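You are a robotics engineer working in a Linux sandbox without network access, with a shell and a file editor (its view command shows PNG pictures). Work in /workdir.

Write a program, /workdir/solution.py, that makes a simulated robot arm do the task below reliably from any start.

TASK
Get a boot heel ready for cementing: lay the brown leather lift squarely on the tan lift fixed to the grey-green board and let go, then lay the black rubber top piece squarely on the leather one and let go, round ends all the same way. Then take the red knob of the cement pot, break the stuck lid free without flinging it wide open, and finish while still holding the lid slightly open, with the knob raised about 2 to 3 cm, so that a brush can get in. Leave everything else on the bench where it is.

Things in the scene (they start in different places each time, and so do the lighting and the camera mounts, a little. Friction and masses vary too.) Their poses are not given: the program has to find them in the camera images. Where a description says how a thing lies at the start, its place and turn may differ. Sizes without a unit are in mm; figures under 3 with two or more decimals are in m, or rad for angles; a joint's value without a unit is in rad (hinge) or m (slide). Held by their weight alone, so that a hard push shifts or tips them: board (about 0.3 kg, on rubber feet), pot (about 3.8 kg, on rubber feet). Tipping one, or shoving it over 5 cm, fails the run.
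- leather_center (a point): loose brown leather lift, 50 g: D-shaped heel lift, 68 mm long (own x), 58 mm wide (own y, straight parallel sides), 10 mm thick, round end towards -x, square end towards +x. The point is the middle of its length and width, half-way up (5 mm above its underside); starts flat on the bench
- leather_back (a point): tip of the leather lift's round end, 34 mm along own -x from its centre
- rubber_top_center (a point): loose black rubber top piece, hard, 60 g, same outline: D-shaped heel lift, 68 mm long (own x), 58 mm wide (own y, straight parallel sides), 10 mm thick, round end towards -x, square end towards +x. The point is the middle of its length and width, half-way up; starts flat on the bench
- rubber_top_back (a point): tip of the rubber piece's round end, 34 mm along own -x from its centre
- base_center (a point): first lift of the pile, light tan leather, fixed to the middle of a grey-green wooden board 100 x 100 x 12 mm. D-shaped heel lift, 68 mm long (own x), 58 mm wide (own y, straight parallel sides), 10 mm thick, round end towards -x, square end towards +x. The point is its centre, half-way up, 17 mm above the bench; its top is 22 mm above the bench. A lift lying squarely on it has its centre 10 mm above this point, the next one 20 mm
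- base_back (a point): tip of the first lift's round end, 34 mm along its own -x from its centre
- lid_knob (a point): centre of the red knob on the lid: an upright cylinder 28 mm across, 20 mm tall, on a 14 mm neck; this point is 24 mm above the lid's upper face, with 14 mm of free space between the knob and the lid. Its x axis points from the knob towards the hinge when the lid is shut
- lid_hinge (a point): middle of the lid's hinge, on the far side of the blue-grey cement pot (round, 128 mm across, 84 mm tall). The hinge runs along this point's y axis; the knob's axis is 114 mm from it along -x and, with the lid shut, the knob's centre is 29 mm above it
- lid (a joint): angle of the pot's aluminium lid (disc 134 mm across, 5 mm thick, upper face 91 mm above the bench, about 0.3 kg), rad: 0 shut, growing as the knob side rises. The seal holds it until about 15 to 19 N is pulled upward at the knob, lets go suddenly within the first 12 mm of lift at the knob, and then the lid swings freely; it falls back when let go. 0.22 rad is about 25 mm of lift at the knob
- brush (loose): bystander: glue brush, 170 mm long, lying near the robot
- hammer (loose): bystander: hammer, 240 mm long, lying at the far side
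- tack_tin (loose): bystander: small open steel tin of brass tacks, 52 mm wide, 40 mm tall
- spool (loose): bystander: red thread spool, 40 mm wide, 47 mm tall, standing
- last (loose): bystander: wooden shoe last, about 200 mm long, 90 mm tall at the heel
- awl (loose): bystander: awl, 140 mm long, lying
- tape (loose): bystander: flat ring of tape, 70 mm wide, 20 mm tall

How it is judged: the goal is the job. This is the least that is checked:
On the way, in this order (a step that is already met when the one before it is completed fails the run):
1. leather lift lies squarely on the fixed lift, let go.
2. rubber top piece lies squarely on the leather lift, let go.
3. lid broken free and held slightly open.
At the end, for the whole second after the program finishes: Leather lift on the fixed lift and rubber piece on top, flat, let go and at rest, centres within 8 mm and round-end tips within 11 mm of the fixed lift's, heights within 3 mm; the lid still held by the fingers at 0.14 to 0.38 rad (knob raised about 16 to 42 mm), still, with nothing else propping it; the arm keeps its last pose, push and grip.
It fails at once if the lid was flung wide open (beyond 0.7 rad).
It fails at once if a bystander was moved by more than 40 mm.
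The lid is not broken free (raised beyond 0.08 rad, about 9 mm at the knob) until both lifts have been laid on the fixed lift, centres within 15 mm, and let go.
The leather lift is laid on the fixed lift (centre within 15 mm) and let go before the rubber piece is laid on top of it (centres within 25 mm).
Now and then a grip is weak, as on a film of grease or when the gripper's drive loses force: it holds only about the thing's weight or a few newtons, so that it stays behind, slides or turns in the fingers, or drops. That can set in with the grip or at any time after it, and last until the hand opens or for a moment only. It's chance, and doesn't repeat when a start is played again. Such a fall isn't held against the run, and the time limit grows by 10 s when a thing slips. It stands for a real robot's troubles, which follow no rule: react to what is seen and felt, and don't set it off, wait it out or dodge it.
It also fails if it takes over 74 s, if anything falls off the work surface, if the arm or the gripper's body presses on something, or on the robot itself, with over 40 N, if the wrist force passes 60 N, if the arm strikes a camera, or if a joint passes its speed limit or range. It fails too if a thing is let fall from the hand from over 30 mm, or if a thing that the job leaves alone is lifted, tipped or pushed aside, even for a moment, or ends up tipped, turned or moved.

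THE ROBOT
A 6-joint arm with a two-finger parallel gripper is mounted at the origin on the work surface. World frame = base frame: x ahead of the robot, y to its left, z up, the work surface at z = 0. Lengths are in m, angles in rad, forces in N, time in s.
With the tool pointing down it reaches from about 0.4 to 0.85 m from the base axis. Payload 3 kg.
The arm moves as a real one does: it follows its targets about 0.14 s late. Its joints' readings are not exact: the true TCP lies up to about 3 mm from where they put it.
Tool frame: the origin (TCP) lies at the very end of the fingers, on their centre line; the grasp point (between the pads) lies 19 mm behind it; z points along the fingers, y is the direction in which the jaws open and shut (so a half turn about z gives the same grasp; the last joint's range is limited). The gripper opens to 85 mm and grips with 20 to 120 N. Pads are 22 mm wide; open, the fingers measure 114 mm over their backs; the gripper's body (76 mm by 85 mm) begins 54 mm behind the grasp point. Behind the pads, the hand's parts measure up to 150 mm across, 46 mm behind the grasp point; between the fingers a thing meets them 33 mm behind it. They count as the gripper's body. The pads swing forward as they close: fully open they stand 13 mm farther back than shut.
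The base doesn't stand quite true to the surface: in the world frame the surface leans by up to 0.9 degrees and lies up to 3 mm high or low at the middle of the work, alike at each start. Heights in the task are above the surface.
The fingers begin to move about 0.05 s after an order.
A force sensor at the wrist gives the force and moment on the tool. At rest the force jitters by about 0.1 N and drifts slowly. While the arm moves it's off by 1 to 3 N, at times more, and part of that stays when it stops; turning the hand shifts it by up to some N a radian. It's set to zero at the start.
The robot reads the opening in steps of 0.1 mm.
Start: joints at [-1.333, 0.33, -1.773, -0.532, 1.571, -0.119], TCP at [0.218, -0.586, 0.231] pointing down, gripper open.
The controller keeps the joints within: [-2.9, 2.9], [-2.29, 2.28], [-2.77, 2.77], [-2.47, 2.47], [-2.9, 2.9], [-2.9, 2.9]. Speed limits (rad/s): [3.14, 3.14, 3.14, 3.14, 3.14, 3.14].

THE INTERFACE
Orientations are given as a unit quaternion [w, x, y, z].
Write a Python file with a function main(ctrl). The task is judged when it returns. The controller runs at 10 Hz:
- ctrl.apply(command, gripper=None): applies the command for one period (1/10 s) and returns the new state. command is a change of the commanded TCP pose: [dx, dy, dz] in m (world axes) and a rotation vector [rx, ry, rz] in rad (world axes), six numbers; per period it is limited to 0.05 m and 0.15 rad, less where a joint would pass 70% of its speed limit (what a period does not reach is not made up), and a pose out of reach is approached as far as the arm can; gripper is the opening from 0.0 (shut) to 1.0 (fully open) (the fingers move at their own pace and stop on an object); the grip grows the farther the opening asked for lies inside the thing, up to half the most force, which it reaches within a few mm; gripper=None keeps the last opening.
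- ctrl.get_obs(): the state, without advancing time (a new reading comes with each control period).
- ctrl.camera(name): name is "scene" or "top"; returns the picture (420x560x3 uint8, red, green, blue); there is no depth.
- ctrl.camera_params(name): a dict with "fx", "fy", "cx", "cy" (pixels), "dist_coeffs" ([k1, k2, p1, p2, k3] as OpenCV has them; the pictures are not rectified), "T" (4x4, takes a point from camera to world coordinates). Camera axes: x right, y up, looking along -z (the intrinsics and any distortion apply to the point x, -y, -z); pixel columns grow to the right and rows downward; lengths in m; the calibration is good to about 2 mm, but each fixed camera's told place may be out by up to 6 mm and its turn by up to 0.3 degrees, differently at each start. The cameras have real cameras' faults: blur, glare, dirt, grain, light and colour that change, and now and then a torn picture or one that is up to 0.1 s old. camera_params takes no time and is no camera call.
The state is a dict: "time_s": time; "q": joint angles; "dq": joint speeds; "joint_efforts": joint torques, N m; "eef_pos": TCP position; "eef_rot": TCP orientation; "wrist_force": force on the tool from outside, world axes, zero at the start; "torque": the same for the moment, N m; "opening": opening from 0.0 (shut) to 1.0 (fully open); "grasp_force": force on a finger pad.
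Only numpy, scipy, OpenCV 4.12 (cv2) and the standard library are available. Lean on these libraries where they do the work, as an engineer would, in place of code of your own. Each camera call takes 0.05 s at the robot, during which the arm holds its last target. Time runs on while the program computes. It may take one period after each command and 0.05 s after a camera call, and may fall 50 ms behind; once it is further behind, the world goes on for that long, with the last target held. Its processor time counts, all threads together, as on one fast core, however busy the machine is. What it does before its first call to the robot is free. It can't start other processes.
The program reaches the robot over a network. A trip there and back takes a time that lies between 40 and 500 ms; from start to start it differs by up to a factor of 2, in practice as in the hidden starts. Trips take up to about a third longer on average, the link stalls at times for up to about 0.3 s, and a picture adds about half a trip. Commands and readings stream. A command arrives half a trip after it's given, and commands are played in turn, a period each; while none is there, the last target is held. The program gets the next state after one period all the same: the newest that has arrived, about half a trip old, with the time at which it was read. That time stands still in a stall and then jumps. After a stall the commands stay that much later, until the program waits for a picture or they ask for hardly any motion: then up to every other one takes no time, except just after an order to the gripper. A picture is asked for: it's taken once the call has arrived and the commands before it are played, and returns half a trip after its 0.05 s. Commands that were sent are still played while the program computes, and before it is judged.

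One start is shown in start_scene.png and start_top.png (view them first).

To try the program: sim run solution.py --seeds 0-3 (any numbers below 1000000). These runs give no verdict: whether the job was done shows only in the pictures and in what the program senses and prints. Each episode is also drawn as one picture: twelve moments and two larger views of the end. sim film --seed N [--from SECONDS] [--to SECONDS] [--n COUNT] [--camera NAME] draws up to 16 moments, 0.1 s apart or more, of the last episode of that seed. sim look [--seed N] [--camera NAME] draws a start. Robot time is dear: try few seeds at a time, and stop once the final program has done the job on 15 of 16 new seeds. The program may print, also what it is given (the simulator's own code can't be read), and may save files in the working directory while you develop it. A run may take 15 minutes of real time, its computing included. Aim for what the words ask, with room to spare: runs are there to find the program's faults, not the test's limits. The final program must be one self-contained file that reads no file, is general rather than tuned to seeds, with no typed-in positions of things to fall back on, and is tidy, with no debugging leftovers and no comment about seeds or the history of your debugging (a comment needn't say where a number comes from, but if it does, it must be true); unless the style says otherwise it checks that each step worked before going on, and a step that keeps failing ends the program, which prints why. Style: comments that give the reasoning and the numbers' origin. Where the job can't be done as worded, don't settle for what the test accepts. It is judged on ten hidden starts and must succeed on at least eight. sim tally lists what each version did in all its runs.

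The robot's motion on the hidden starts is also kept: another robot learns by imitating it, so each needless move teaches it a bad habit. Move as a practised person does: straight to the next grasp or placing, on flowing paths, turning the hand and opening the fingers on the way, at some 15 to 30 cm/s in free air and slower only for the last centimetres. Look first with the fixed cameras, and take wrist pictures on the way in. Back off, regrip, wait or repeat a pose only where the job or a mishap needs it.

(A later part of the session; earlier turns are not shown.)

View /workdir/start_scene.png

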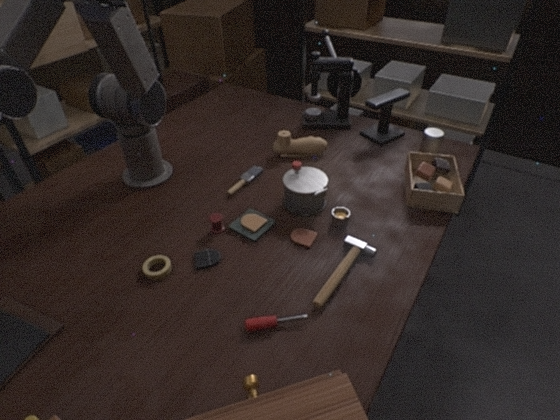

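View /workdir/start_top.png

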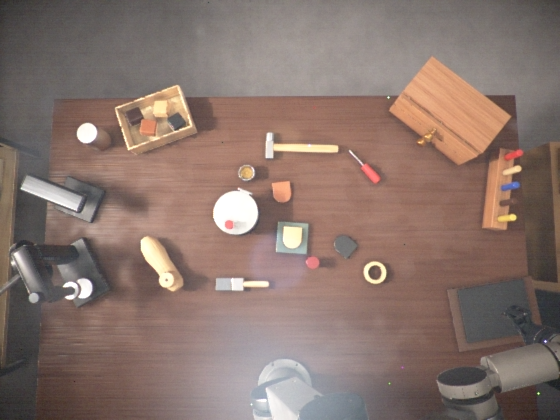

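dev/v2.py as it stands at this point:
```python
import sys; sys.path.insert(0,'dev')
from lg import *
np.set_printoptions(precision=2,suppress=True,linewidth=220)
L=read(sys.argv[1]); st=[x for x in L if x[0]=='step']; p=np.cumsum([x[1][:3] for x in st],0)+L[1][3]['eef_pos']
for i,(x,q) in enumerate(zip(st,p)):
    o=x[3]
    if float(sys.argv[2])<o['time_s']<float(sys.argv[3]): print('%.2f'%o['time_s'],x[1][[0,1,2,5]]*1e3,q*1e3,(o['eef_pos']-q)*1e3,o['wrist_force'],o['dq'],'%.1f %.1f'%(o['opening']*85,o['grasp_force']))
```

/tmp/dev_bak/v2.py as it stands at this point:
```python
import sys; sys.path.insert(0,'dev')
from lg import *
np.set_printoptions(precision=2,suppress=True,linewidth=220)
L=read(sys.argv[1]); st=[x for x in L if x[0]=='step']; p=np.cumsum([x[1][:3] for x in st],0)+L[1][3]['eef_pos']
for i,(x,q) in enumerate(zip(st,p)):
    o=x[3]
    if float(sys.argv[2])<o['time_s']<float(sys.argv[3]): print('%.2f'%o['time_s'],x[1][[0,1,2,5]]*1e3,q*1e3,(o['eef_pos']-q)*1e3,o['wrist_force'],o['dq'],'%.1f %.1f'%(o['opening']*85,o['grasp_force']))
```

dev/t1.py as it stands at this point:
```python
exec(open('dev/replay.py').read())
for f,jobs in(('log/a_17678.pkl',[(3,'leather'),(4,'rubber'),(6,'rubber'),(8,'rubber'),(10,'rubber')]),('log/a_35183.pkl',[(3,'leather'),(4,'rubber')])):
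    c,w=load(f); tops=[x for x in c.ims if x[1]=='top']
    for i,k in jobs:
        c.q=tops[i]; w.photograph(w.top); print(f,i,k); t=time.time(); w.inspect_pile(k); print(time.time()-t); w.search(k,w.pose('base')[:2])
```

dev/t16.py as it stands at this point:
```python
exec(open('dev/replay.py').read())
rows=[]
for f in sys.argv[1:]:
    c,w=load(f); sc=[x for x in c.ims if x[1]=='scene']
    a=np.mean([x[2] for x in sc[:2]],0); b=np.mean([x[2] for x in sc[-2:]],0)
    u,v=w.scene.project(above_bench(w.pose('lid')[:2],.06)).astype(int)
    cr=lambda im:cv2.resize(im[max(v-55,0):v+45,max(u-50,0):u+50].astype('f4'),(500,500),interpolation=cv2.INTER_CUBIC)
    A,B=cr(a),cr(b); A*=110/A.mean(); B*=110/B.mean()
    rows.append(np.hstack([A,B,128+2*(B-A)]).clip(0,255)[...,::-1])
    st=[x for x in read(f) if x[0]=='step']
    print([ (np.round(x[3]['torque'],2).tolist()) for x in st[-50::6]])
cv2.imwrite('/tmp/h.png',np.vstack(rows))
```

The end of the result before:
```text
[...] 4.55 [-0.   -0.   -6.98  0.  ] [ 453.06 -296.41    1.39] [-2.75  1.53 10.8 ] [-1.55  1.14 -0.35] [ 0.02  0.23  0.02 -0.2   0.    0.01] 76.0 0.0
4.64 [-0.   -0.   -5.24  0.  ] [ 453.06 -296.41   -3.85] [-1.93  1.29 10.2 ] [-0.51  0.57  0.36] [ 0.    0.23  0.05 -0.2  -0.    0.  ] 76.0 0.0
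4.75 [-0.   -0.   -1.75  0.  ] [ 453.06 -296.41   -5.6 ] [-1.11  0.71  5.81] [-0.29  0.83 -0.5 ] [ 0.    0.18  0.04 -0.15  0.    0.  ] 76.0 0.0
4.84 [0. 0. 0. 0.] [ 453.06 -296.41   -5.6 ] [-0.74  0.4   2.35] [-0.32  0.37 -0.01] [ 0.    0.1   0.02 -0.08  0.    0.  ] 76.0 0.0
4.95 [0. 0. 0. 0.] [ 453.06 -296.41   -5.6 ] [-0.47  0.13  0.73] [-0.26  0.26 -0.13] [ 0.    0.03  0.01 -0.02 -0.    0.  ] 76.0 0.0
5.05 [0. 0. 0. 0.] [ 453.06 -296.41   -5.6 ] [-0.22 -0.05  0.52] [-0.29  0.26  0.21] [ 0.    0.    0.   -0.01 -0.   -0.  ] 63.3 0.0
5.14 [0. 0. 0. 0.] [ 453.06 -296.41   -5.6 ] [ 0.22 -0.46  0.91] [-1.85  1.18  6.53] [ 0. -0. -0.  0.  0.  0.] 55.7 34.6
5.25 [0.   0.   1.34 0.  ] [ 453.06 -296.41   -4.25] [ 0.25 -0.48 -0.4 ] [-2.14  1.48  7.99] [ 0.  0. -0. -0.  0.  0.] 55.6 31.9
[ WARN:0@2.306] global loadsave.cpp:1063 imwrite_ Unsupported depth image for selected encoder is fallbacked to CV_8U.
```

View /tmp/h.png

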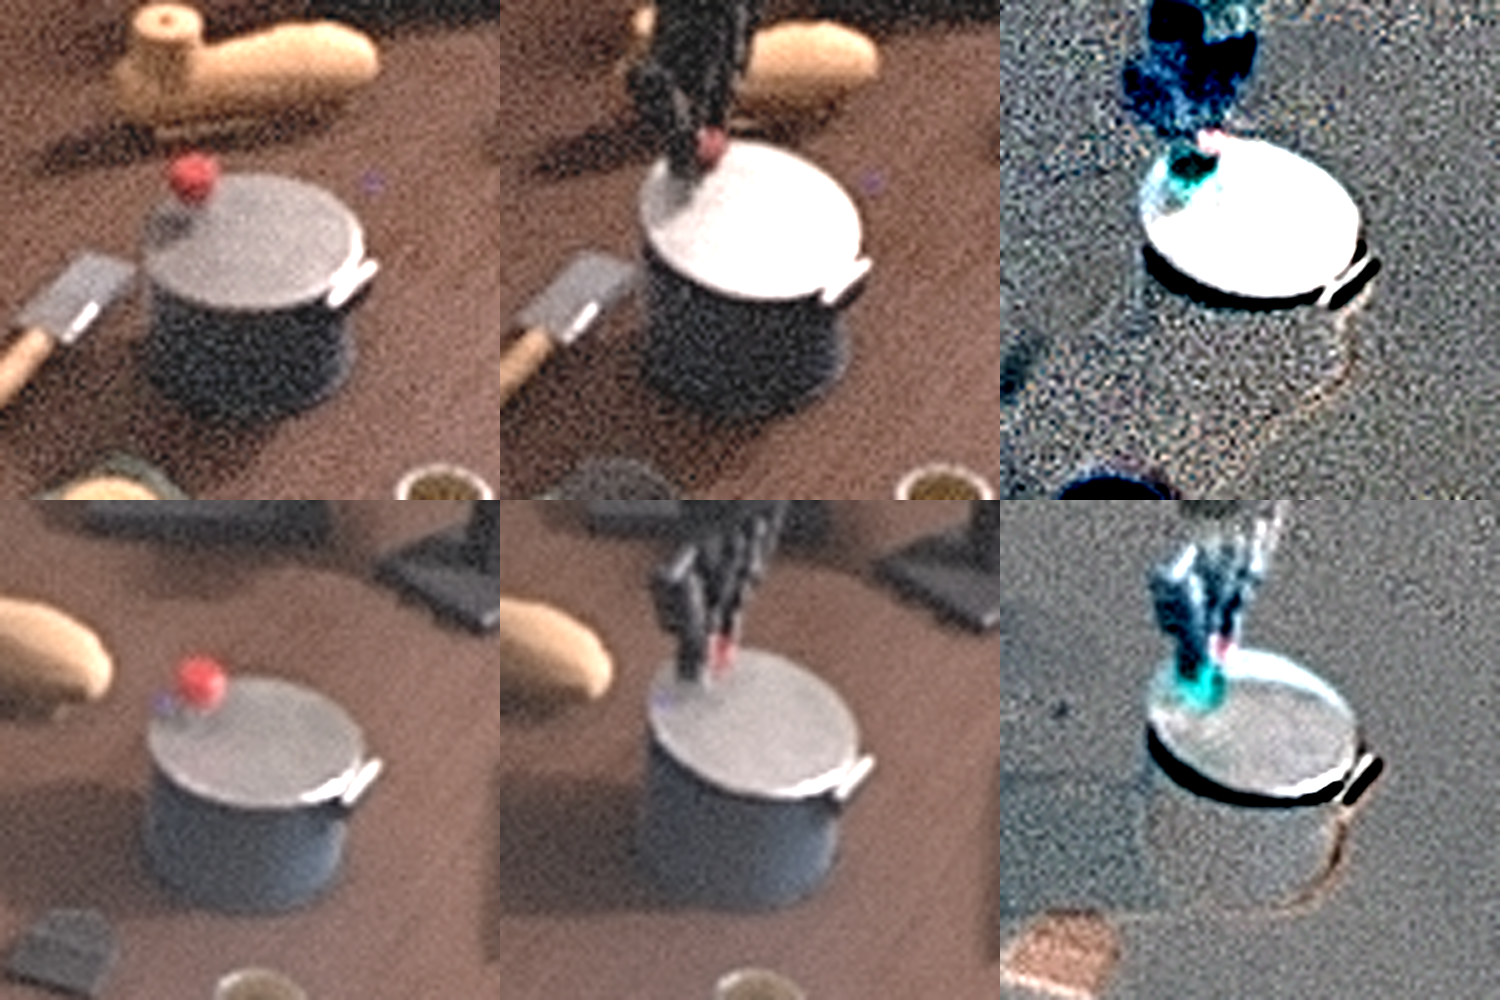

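```bash
cd /workdir && python3 dev/v2.py log/l_37266.pkl 21.3 25.6; python3 dev/v2.py log/l_24640.pkl 25 29
cat > dev/t17.py <<'EOF'
exec(open('dev/replay.py').read())
c,w=load(sys.argv[1]); tops=[x for x in c.ims if x[1]=='top'][2:]; ims=[]
for q in tops:
    c.q=q; w.caps=[]; w.calibrate(); r=w.sight_wrist(); print(q[3]['time_s'],q[3]['eef_pos']*1e3,q[3]['dq']*100)
    e=w.caps[-1] if w.caps else None; w.caps=[]; w.calibrate()
    P=wrist_patches(q[3],0); u,v=w.top.project(P[-1].mean(0)).astype(int)
    im=cv2.remap(q[2],*w.top.undistortion,cv2.INTER_CUBIC)
    im=cv2.resize(im[v-30:v+30,u-30:u+30],None,fx=6,fy=6,interpolation=cv2.INTER_CUBIC)
    for p,col in((w.top.project(P[-1]),(255,0,0)),)+(((w.top.project(P[-1])+e[0]-w.top.project(e[1]),(0,255,0)),) if e else ()):
        cv2.polylines(im,[np.int32((p-[u-30,v-30]+.5)*6)],True,col)
    ims.append(im[...,::-1])
cv2.imwrite('/tmp/h.png',np.hstack(ims))
EOF
OMP_NUM_THREADS=1 python3 dev/t17.py log/l_24640.pkl
```

View /tmp/h.png

```text
21.40 [0. 0. 0. 0.] [547.39 267.88 104.47] [ 0.41 -0.14  3.3 ] [-0.06  0.19  0.28] [ 0.    0.07 -0.02 -0.09 -0.   -0.  ] 52.0 0.0
21.50 [0. 0. 0. 0.] [547.39 267.88 104.47] [ 0.26 -0.21  1.42] [ 0.07 -0.33 -0.04] [ 0.    0.02 -0.01 -0.03 -0.   -0.  ] 49.0 0.0
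21.60 [0. 0. 0. 0.] [547.39 267.88 104.47] [ 0.19 -0.2   0.92] [-0.18 -0.42  0.07] [ 0.    0.   -0.   -0.01  0.   -0.  ] 46.0 0.0
21.70 [0. 0. 0. 0.] [547.39 267.88 104.47] [ 0.12 -0.22  0.78] [-0.08 -0.4   0.24] [ 0.  0. -0. -0. -0.  0.] 43.0 0.0
21.79 [0. 0. 0. 0.] [547.39 267.88 104.47] [ 0.09 -0.29  0.71] [-0.17 -0.34  0.27] [ 0.  0. -0. -0.  0. -0.] 40.1 0.0
21.89 [0. 0. 0. 0.] [547.39 267.88 104.47] [ 0.03 -0.26  0.66] [-0.11 -0.28  0.13] [-0.  0. -0. -0.  0. -0.] 37.0 0.0
21.99 [0. 0. 0. 0.] [547.39 267.88 104.47] [ 0.01 -0.27  0.64] [-0.07 -0.27  0.25] [ 0.  0. -0.  0.  0. -0.] 34.0 0.0
22.10 [0. 0. 0. 0.] [547.39 267.88 104.47] [ 0.09 -0.52  0.61] [-1.13 -2.5   1.71] [ 0. -0. -0. -0.  0.  0.] 31.0 1.4
22.20 [0. 0. 0. 0.] [547.39 267.88 104.47] [ 0.32 -1.4   0.56] [ -7.96 -16.04  12.73] [-0.  0. -0.  0. -0. -0.] 28.2 8.0
22.30 [0. 0. 0. 0.] [547.39 267.88 104.47] [ 0.53 -1.56  0.75] [-18.31 -20.72  25.35] [ 0.  0. -0. -0. -0.  0.] 26.1 57.4
22.39 [ 0.01 -0.5   2.    0.  ] [547.4  267.38 106.47] [ 0.53 -1.07 -1.26] [-18.45 -20.69  25.27] [-0. -0.  0.  0. -0.  0.] 26.1 57.4
22.50 [ 0.01 -0.5   2.    0.  ] [547.41 266.88 108.47] [ 0.52 -0.56 -3.27] [-18.45 -20.7   25.31] [ 0.  0.  0. -0.  0.  0.] 26.1 57.4
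22.60 [ 0.01 -0.5   2.    0.  ] [547.42 266.38 110.47] [ 0.51 -0.05 -5.21] [-17.46 -20.51  22.93] [ 0.   -0.01 -0.    0.    0.   -0.  ] 26.1 57.4
22.69 [ 0.01 -0.5   2.    0.  ] [547.42 265.88 112.47] [ 0.14  0.36 -6.84] [ 6.48 -9.07 -4.69] [-0.   -0.03  0.    0.05  0.   -0.  ] 26.0 59.1
22.80 [ 0.66 -0.23  2.    0.  ] [548.08 265.65 114.47] [-0.95  0.5  -7.46] [ 13.48  -2.52 -10.15] [ 0.   -0.04 -0.    0.06  0.   -0.  ] 25.9 59.5
22.90 [ 0.96 -0.    2.    0.  ] [549.05 265.65 116.47] [-2.8   0.27 -8.65] [ 10.56   1.37 -13.68] [ 0.   -0.04  0.    0.07  0.   -0.  ] 25.9 59.7
23.00 [ 0.86 -0.    2.    0.  ] [549.91 265.65 118.47] [ -4.7   -0.05 -10.22] [  9.99   2.17 -14.73] [ 0.   -0.03  0.    0.07  0.   -0.  ] 25.9 59.9
23.10 [ 0.85 -0.    2.    0.  ] [550.76 265.65 120.47] [ -6.56  -0.37 -11.86] [  8.24   2.26 -15.56] [-0.   -0.03  0.01  0.08 -0.   -0.  ] 25.9 59.8
23.19 [ 0.79 -0.    2.    0.  ] [551.55 265.65 122.47] [ -7.37  -0.41 -12.94] [  6.62   0.58 -18.21] [ 0.   -0.03  0.03  0.08 -0.   -0.  ] 25.9 60.3
23.29 [ 0.74 -0.    2.    0.  ] [552.28 265.64 124.47] [ -7.62  -0.3  -13.3 ] [  5.16  -3.46 -15.69] [-0.   -0.03  0.04  0.07 -0.   -0.  ] 25.9 60.5
23.40 [ 0.71 -0.01  2.    0.  ] [553.   265.64 126.47] [ -7.4   -0.02 -12.72] [-1.01 -9.06 -7.5 ] [-0.   -0.04  0.04  0.07 -0.   -0.  ] 25.9 61.4
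23.50 [ 0.67 -0.23  2.    0.  ] [553.67 265.4  128.47] [ -7.51   0.4  -12.77] [-0.11 -9.42 -8.89] [-0.   -0.03  0.04  0.07 -0.   -0.  ] 25.9 61.2
23.60 [ 0.71 -0.25  2.    0.  ] [554.38 265.16 130.47] [ -7.52   0.89 -12.7 ] [ 0.91 -8.92 -9.  ] [-0.   -0.03  0.03  0.07 -0.   -0.  ] 25.9 61.2
23.70 [ 0.76 -0.23  2.    0.  ] [555.14 264.93 132.47] [ -7.66   1.35 -12.66] [ 2.02 -8.84 -9.12] [ 0.   -0.03  0.04  0.07  0.   -0.  ] 25.9 61.0
23.80 [ 0.7  -0.22  1.76  0.  ] [555.84 264.71 134.23] [ -7.75   1.73 -12.45] [ 3.91 -8.24 -9.98] [-0.   -0.03  0.04  0.07  0.   -0.01] 25.9 60.9
23.89 [ 0.49 -0.2   1.07  0.  ] [556.33 264.51 135.3 ] [ -7.65   2.18 -11.71] [  4.06  -7.46 -10.17] [-0.   -0.03  0.03  0.07  0.   -0.01] 25.9 60.7
23.99 [ 0.36 -0.17  0.72  0.  ] [556.69 264.34 136.02] [ -7.17   1.99 -10.78] [  4.75  -5.78 -10.55] [-0.01 -0.02  0.03  0.04  0.   -0.  ] 25.9 60.6
24.10 [ 0.33 -0.1   0.57  0.  ] [557.02 264.24 136.59] [ -6.99   1.9  -10.23] [  5.9   -5.05 -11.6 ] [-0.01 -0.01  0.02  0.03  0.   -0.01] 25.9 60.5
24.19 [ 0.4  -0.07  0.6   0.  ] [557.42 264.17 137.19] [-6.87  1.92 -9.94] [  5.71  -3.97 -10.88] [-0.   -0.01  0.01  0.02  0.   -0.  ] 25.9 60.5
24.30 [ 0.32 -0.03  0.43  0.  ] [557.74 264.14 137.62] [-6.87  1.87 -9.78] [  5.23  -3.61 -11.38] [-0.   -0.01  0.01  0.02 -0.   -0.  ] 25.9 60.5
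24.40 [ 0.24 -0.01  0.31  0.  ] [557.99 264.13 137.93] [-6.85  1.86 -9.64] [  4.73  -3.49 -11.48] [-0.   -0.    0.01  0.02 -0.   -0.  ] 25.9 60.5
24.49 [ 0.19 -0.01  0.24  0.  ] [558.18 264.12 138.16] [-6.68  1.79 -9.45] [  4.9   -4.4  -10.15] [-0.   -0.    0.01  0.01 -0.   -0.  ] 25.9 60.5
24.60 [-1.67  0.45 -2.37  0.  ] [556.5  264.57 135.8 ] [-4.78  1.35 -6.75] [ 3.89 -4.67 -9.8 ] [-0. -0.  0.  0.  0. -0.] 25.9 60.5
24.70 [-3.34  0.9  -4.73  0.  ] [553.16 265.47 131.06] [-1.45  0.43 -2.04] [ 3.79 -4.44 -9.77] [ 0.  0. -0. -0.  0.  0.] 25.9 60.5
24.80 [-1.67  0.45 -2.37  0.  ] [551.49 265.92 128.7 ] [0.43 0.06 0.61] [ 3.07 -5.49 -9.63] [ 0.   -0.   -0.06 -0.13 -0.    0.  ] 25.9 60.5
24.89 [0. 0. 0. 0.] [551.49 265.92 128.7 ] [-0.05 -0.08  0.3 ] [  6.83  -1.45 -11.73] [ 0.    0.   -0.07 -0.11  0.   -0.  ] 25.9 60.3
25.00 [0. 0. 0. 0.] [551.49 265.92 128.7 ] [-0.57 -0.22 -0.05] [  8.27   0.85 -12.32] [ 0.    0.   -0.02 -0.04 -0.   -0.  ] 25.9 60.2
25.33 [0. 0. 0. 0.] [551.49 265.92 128.7 ] [-0.76 -0.3  -0.19] [  8.33   1.14 -12.09] [-0. -0. -0. -0.  0. -0.] 25.9 60.2
25.43 [0. 0. 0. 0.] [551.49 265.92 128.7 ] [-0.77 -0.3  -0.19] [  8.33   1.19 -12.1 ] [ 0.  0. -0. -0.  0. -0.] 25.9 60.2
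25.53 [0. 0. 0. 0.] [551.49 265.92 128.7 ] [-0.77 -0.31 -0.22] [  8.35   1.14 -12.18] [ 0.  0. -0.  0.  0. -0.] 25.9 60.2
25.08 [0. 0. 0. 0.] [434.69 167.93 103.44] [-0.08 -0.27  1.02] [ 0.6   0.17 -0.1 ] [-0.    0.03 -0.01 -0.04 -0.    0.  ] 48.4 0.0
25.18 [0. 0. 0. 0.] [434.69 167.93 103.44] [ 0.01 -0.25  0.68] [ 0.63 -0.11  0.06] [ 0.    0.01 -0.   -0.01 -0.    0.  ] 45.4 0.0
25.28 [0. 0. 0. 0.] [434.69 167.93 103.44] [ 0.02 -0.25  0.59] [ 0.6  -0.21  0.04] [-0.  0. -0. -0.  0. -0.] 42.5 0.0
25.38 [0. 0. 0. 0.] [434.69 167.93 103.44] [ 0.03 -0.24  0.58] [ 0.56 -0.18  0.06] [ 0.  0.  0. -0.  0. -0.] 40.1 0.0
25.48 [0. 0. 0. 0.] [434.69 167.93 103.44] [ 0.03 -0.24  0.59] [ 0.65 -0.25  0.03] [-0.  0.  0. -0. -0. -0.] 36.5 0.0
25.58 [0. 0. 0. 0.] [434.69 167.93 103.44] [ 0.03 -0.26  0.57] [ 0.51 -0.12  0.17] [ 0.  0.  0. -0. -0.  0.] 33.4 0.0
25.68 [0. 0. 0. 0.] [434.69 167.93 103.44] [ 0.03 -0.17  0.59] [-0.35  4.93  2.46] [ 0. -0.  0. -0. -0. -0.] 31.0 2.6
25.78 [0. 0. 0. 0.] [434.69 167.93 103.44] [-0.08  0.93  0.81] [-2.5  14.16  6.43] [ 0.01 -0.    0.   -0.   -0.01  0.  ] 27.6 7.1
25.88 [0. 0. 0. 0.] [434.69 167.93 103.44] [-0.    1.1   0.96] [-7.68  8.86 13.32] [ 0. -0.  0. -0. -0. -0.] 26.0 58.1
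25.98 [0.3  0.28 2.   0.  ] [434.99 168.21 105.44] [-0.32  0.85 -1.04] [-7.57  8.62 13.25] [ 0.  0. -0.  0. -0. -0.] 26.0 58.1
26.08 [0.3  0.27 2.   0.  ] [435.29 168.48 107.44] [-0.65  0.61 -3.06] [-6.78  7.46 12.97] [ 0.  0.  0. -0. -0. -0.] 26.0 58.1
26.18 [0.34 0.22 2.   0.  ] [435.63 168.7  109.44] [-1.33  0.32 -4.93] [10.47  9.06  2.06] [-0.   -0.05  0.    0.08 -0.   -0.  ] 26.0 58.8
26.28 [0.79 0.29 2.   0.  ] [436.41 168.99 111.44] [-3.43 -0.34 -6.75] [11.73  2.54 -5.13] [ 0.   -0.06 -0.    0.11  0.    0.  ] 25.9 59.2
26.38 [0.84 0.04 2.   0.  ] [437.26 169.03 113.44] [-4.87 -0.52 -7.83] [11.68  1.14 -7.63] [-0.   -0.06  0.04  0.11  0.    0.  ] 25.9 59.3
26.48 [0.86 0.04 2.   0.  ] [438.11 169.07 115.44] [-5.69 -0.55 -8.71] [  9.45   1.43 -12.25] [-0.   -0.06  0.03  0.12  0.    0.  ] 25.9 59.6
26.58 [0.79 0.04 2.   0.  ] [438.9  169.11 117.44] [-6.48 -0.59 -9.47] [  7.32   0.62 -17.13] [-0.   -0.06  0.03  0.11 -0.    0.  ] 25.9 59.9
26.68 [0.73 0.04 2.   0.  ] [439.63 169.15 119.44] [ -6.96  -0.58 -10.15] [  5.29  -1.01 -17.46] [ 0.   -0.06  0.04  0.11 -0.    0.  ] 25.9 60.0
26.78 [0.67 0.05 2.   0.  ] [440.3  169.2  121.44] [-6.45 -0.45 -9.42] [-6.57 -5.04 -6.53] [ 0.   -0.1   0.07  0.14 -0.   -0.  ] 25.9 61.2
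26.88 [ 0.49 -0.03  2.    0.  ] [440.79 169.17 123.44] [-5.46 -0.46 -8.29] [-9.93 -6.21 -4.48] [ 0.   -0.07  0.04  0.1   0.    0.  ] 25.9 61.4
26.98 [ 0.42 -0.07  2.    0.  ] [441.21 169.1  125.44] [-4.97 -0.46 -7.98] [-5.85 -7.32 -5.58] [-0.   -0.06  0.04  0.09 -0.   -0.  ] 25.9 61.2
27.08 [ 0.63 -0.11  2.    0.  ] [441.84 168.99 127.44] [-4.77 -0.26 -7.72] [-1.09 -7.58 -7.15] [-0.   -0.06  0.04  0.09 -0.   -0.  ] 25.9 61.0
27.18 [ 0.6  -0.13  1.47  0.  ] [442.43 168.86 128.91] [-4.64 -0.   -7.17] [ 3.19 -7.74 -8.76] [ 0.   -0.06  0.04  0.09  0.    0.  ] 25.9 60.8
27.28 [ 0.37 -0.16  0.88  0.  ] [442.81 168.71 129.79] [-4.36  0.32 -6.07] [ 4.3  -5.51 -9.27] [-0.   -0.05  0.03  0.07 -0.01 -0.  ] 25.9 60.7
27.38 [ 0.27 -0.08  0.53  0.  ] [443.08 168.63 130.32] [-4.14  0.51 -5.25] [ 4.43 -5.81 -9.64] [-0.   -0.03  0.03  0.05  0.    0.  ] 25.9 60.6
27.48 [ 0.3  -0.09  0.58  0.  ] [443.38 168.54 130.9 ] [-4.16  0.67 -5.  ] [  4.59  -5.32 -10.4 ] [-0.   -0.02  0.02  0.04 -0.   -0.  ] 25.9 60.6
27.58 [ 0.33 -0.07  0.61  0.  ] [443.72 168.48 131.5 ] [-4.2   0.75 -4.97] [  4.06  -6.73 -10.25] [ 0.   -0.02  0.01  0.03 -0.    0.  ] 25.9 60.6
27.68 [ 0.24 -0.13  0.46  0.  ] [443.96 168.35 131.96] [-4.16  0.97 -4.79] [ 4.05 -6.12 -9.73] [-0.   -0.02  0.01  0.03  0.    0.  ] 25.9 60.6
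27.78 [ 0.14 -0.11  0.23  0.  ] [444.1  168.24 132.2 ] [-4.13  1.12 -4.57] [  3.94  -5.76 -10.01] [ 0.   -0.01  0.01  0.02 -0.   -0.  ] 25.9 60.5
27.88 [ 0.11 -0.1   0.19  0.  ] [444.21 168.14 132.38] [-4.14  1.26 -4.44] [  4.23  -5.52 -10.29] [ 0.   -0.01  0.01  0.02  0.    0.  ] 25.9 60.5
27.98 [-1.04  0.31 -1.11  0.  ] [443.16 168.45 131.28] [-2.99  0.95 -3.08] [  4.14  -5.39 -10.47] [ 0. -0.  0.  0. -0.  0.] 25.9 60.5
28.07 [-2.08  0.62 -2.21  0.  ] [441.08 169.07 129.07] [-0.9   0.34 -0.85] [  4.19  -5.54 -10.51] [ 0. -0. -0. -0. -0. -0.] 25.9 60.5
28.18 [-1.04  0.31 -1.11  0.  ] [440.04 169.38 127.96] [0.13 0.03 0.24] [  4.22  -5.55 -10.56] [-0.  0. -0.  0. -0.  0.] 25.9 60.5
28.28 [0. 0. 0. 0.] [440.04 169.38 127.96] [0.86 0.18 1.2 ] [ 2.58 -7.19 -8.84] [ 0.    0.   -0.04 -0.07  0.    0.  ] 25.9 60.5
28.38 [0. 0. 0. 0.] [440.04 169.38 127.96] [0.63 0.1  1.23] [  4.89  -5.86 -10.4 ] [-0.   -0.   -0.01 -0.02  0.   -0.  ] 25.9 60.3
28.72 [0. 0. 0. 0.] [440.04 169.38 127.96] [0.5  0.1  1.25] [  5.16  -5.33 -10.45] [-0.  0.  0. -0. -0.  0.] 25.9 60.3
28.81 [0. 0. 0. 0.] [440.04 169.38 127.96] [0.49 0.08 1.25] [  5.21  -5.47 -10.55] [-0.  0.  0. -0.  0.  0.] 25.9 60.3
28.92 [0. 0. 0. 0.] [440.04 169.38 127.96] [0.5  0.09 1.26] [  5.22  -5.4  -10.52] [-0. -0. -0.  0.  0.  0.] 25.9 60.3
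    cap [-5.2 -7.1] 0.99
3.9667 [ 448.5 -304.    30.7] [ 0.4  0.7  0.1 -0.6 -0.1  0.1]
    cap [-4.  0.] 1.16
11.475 [ 597.1 -114.9   32.5] [-0.9  1.9  0.3 -2.   0.1 -0.2]
    cap [-3.8 -5.3] 0.81
13.5167 [ 378.4 -227.9  146.4] [-1.6 -2.  -2.3  1.3  0.1 -1.6]
    cap [-4.5 -4.8] 1.06
13.6333 [ 377.6 -227.7  146.1] [-0.3 -0.5 -0.9  0.4  0.  -0.3]
    cap [-5.2 -4.7] 0.83
13.8 [ 377.2 -227.5  145.8] [-0.  -0.1 -0.4  0.2  0.  -0.1]
    cap [-5.1 -3.7] 0.79
13.9083 [ 377.  -227.4  145.7] [-0.  -0.1 -0.2  0.1 -0.1 -0. ]
    cap [-5.2 -3.2] 1.61
16.9667 [ 596.3 -120.5   32.1] [ 0.7  2.1  1.  -2.3 -0.   0.2]
    cap [-5.4 -5.4] 0.36
24.0 [435.  165.3 139.9] [ 0.6  1.9 -0.3 -1.6  0.1 -0.1]
```

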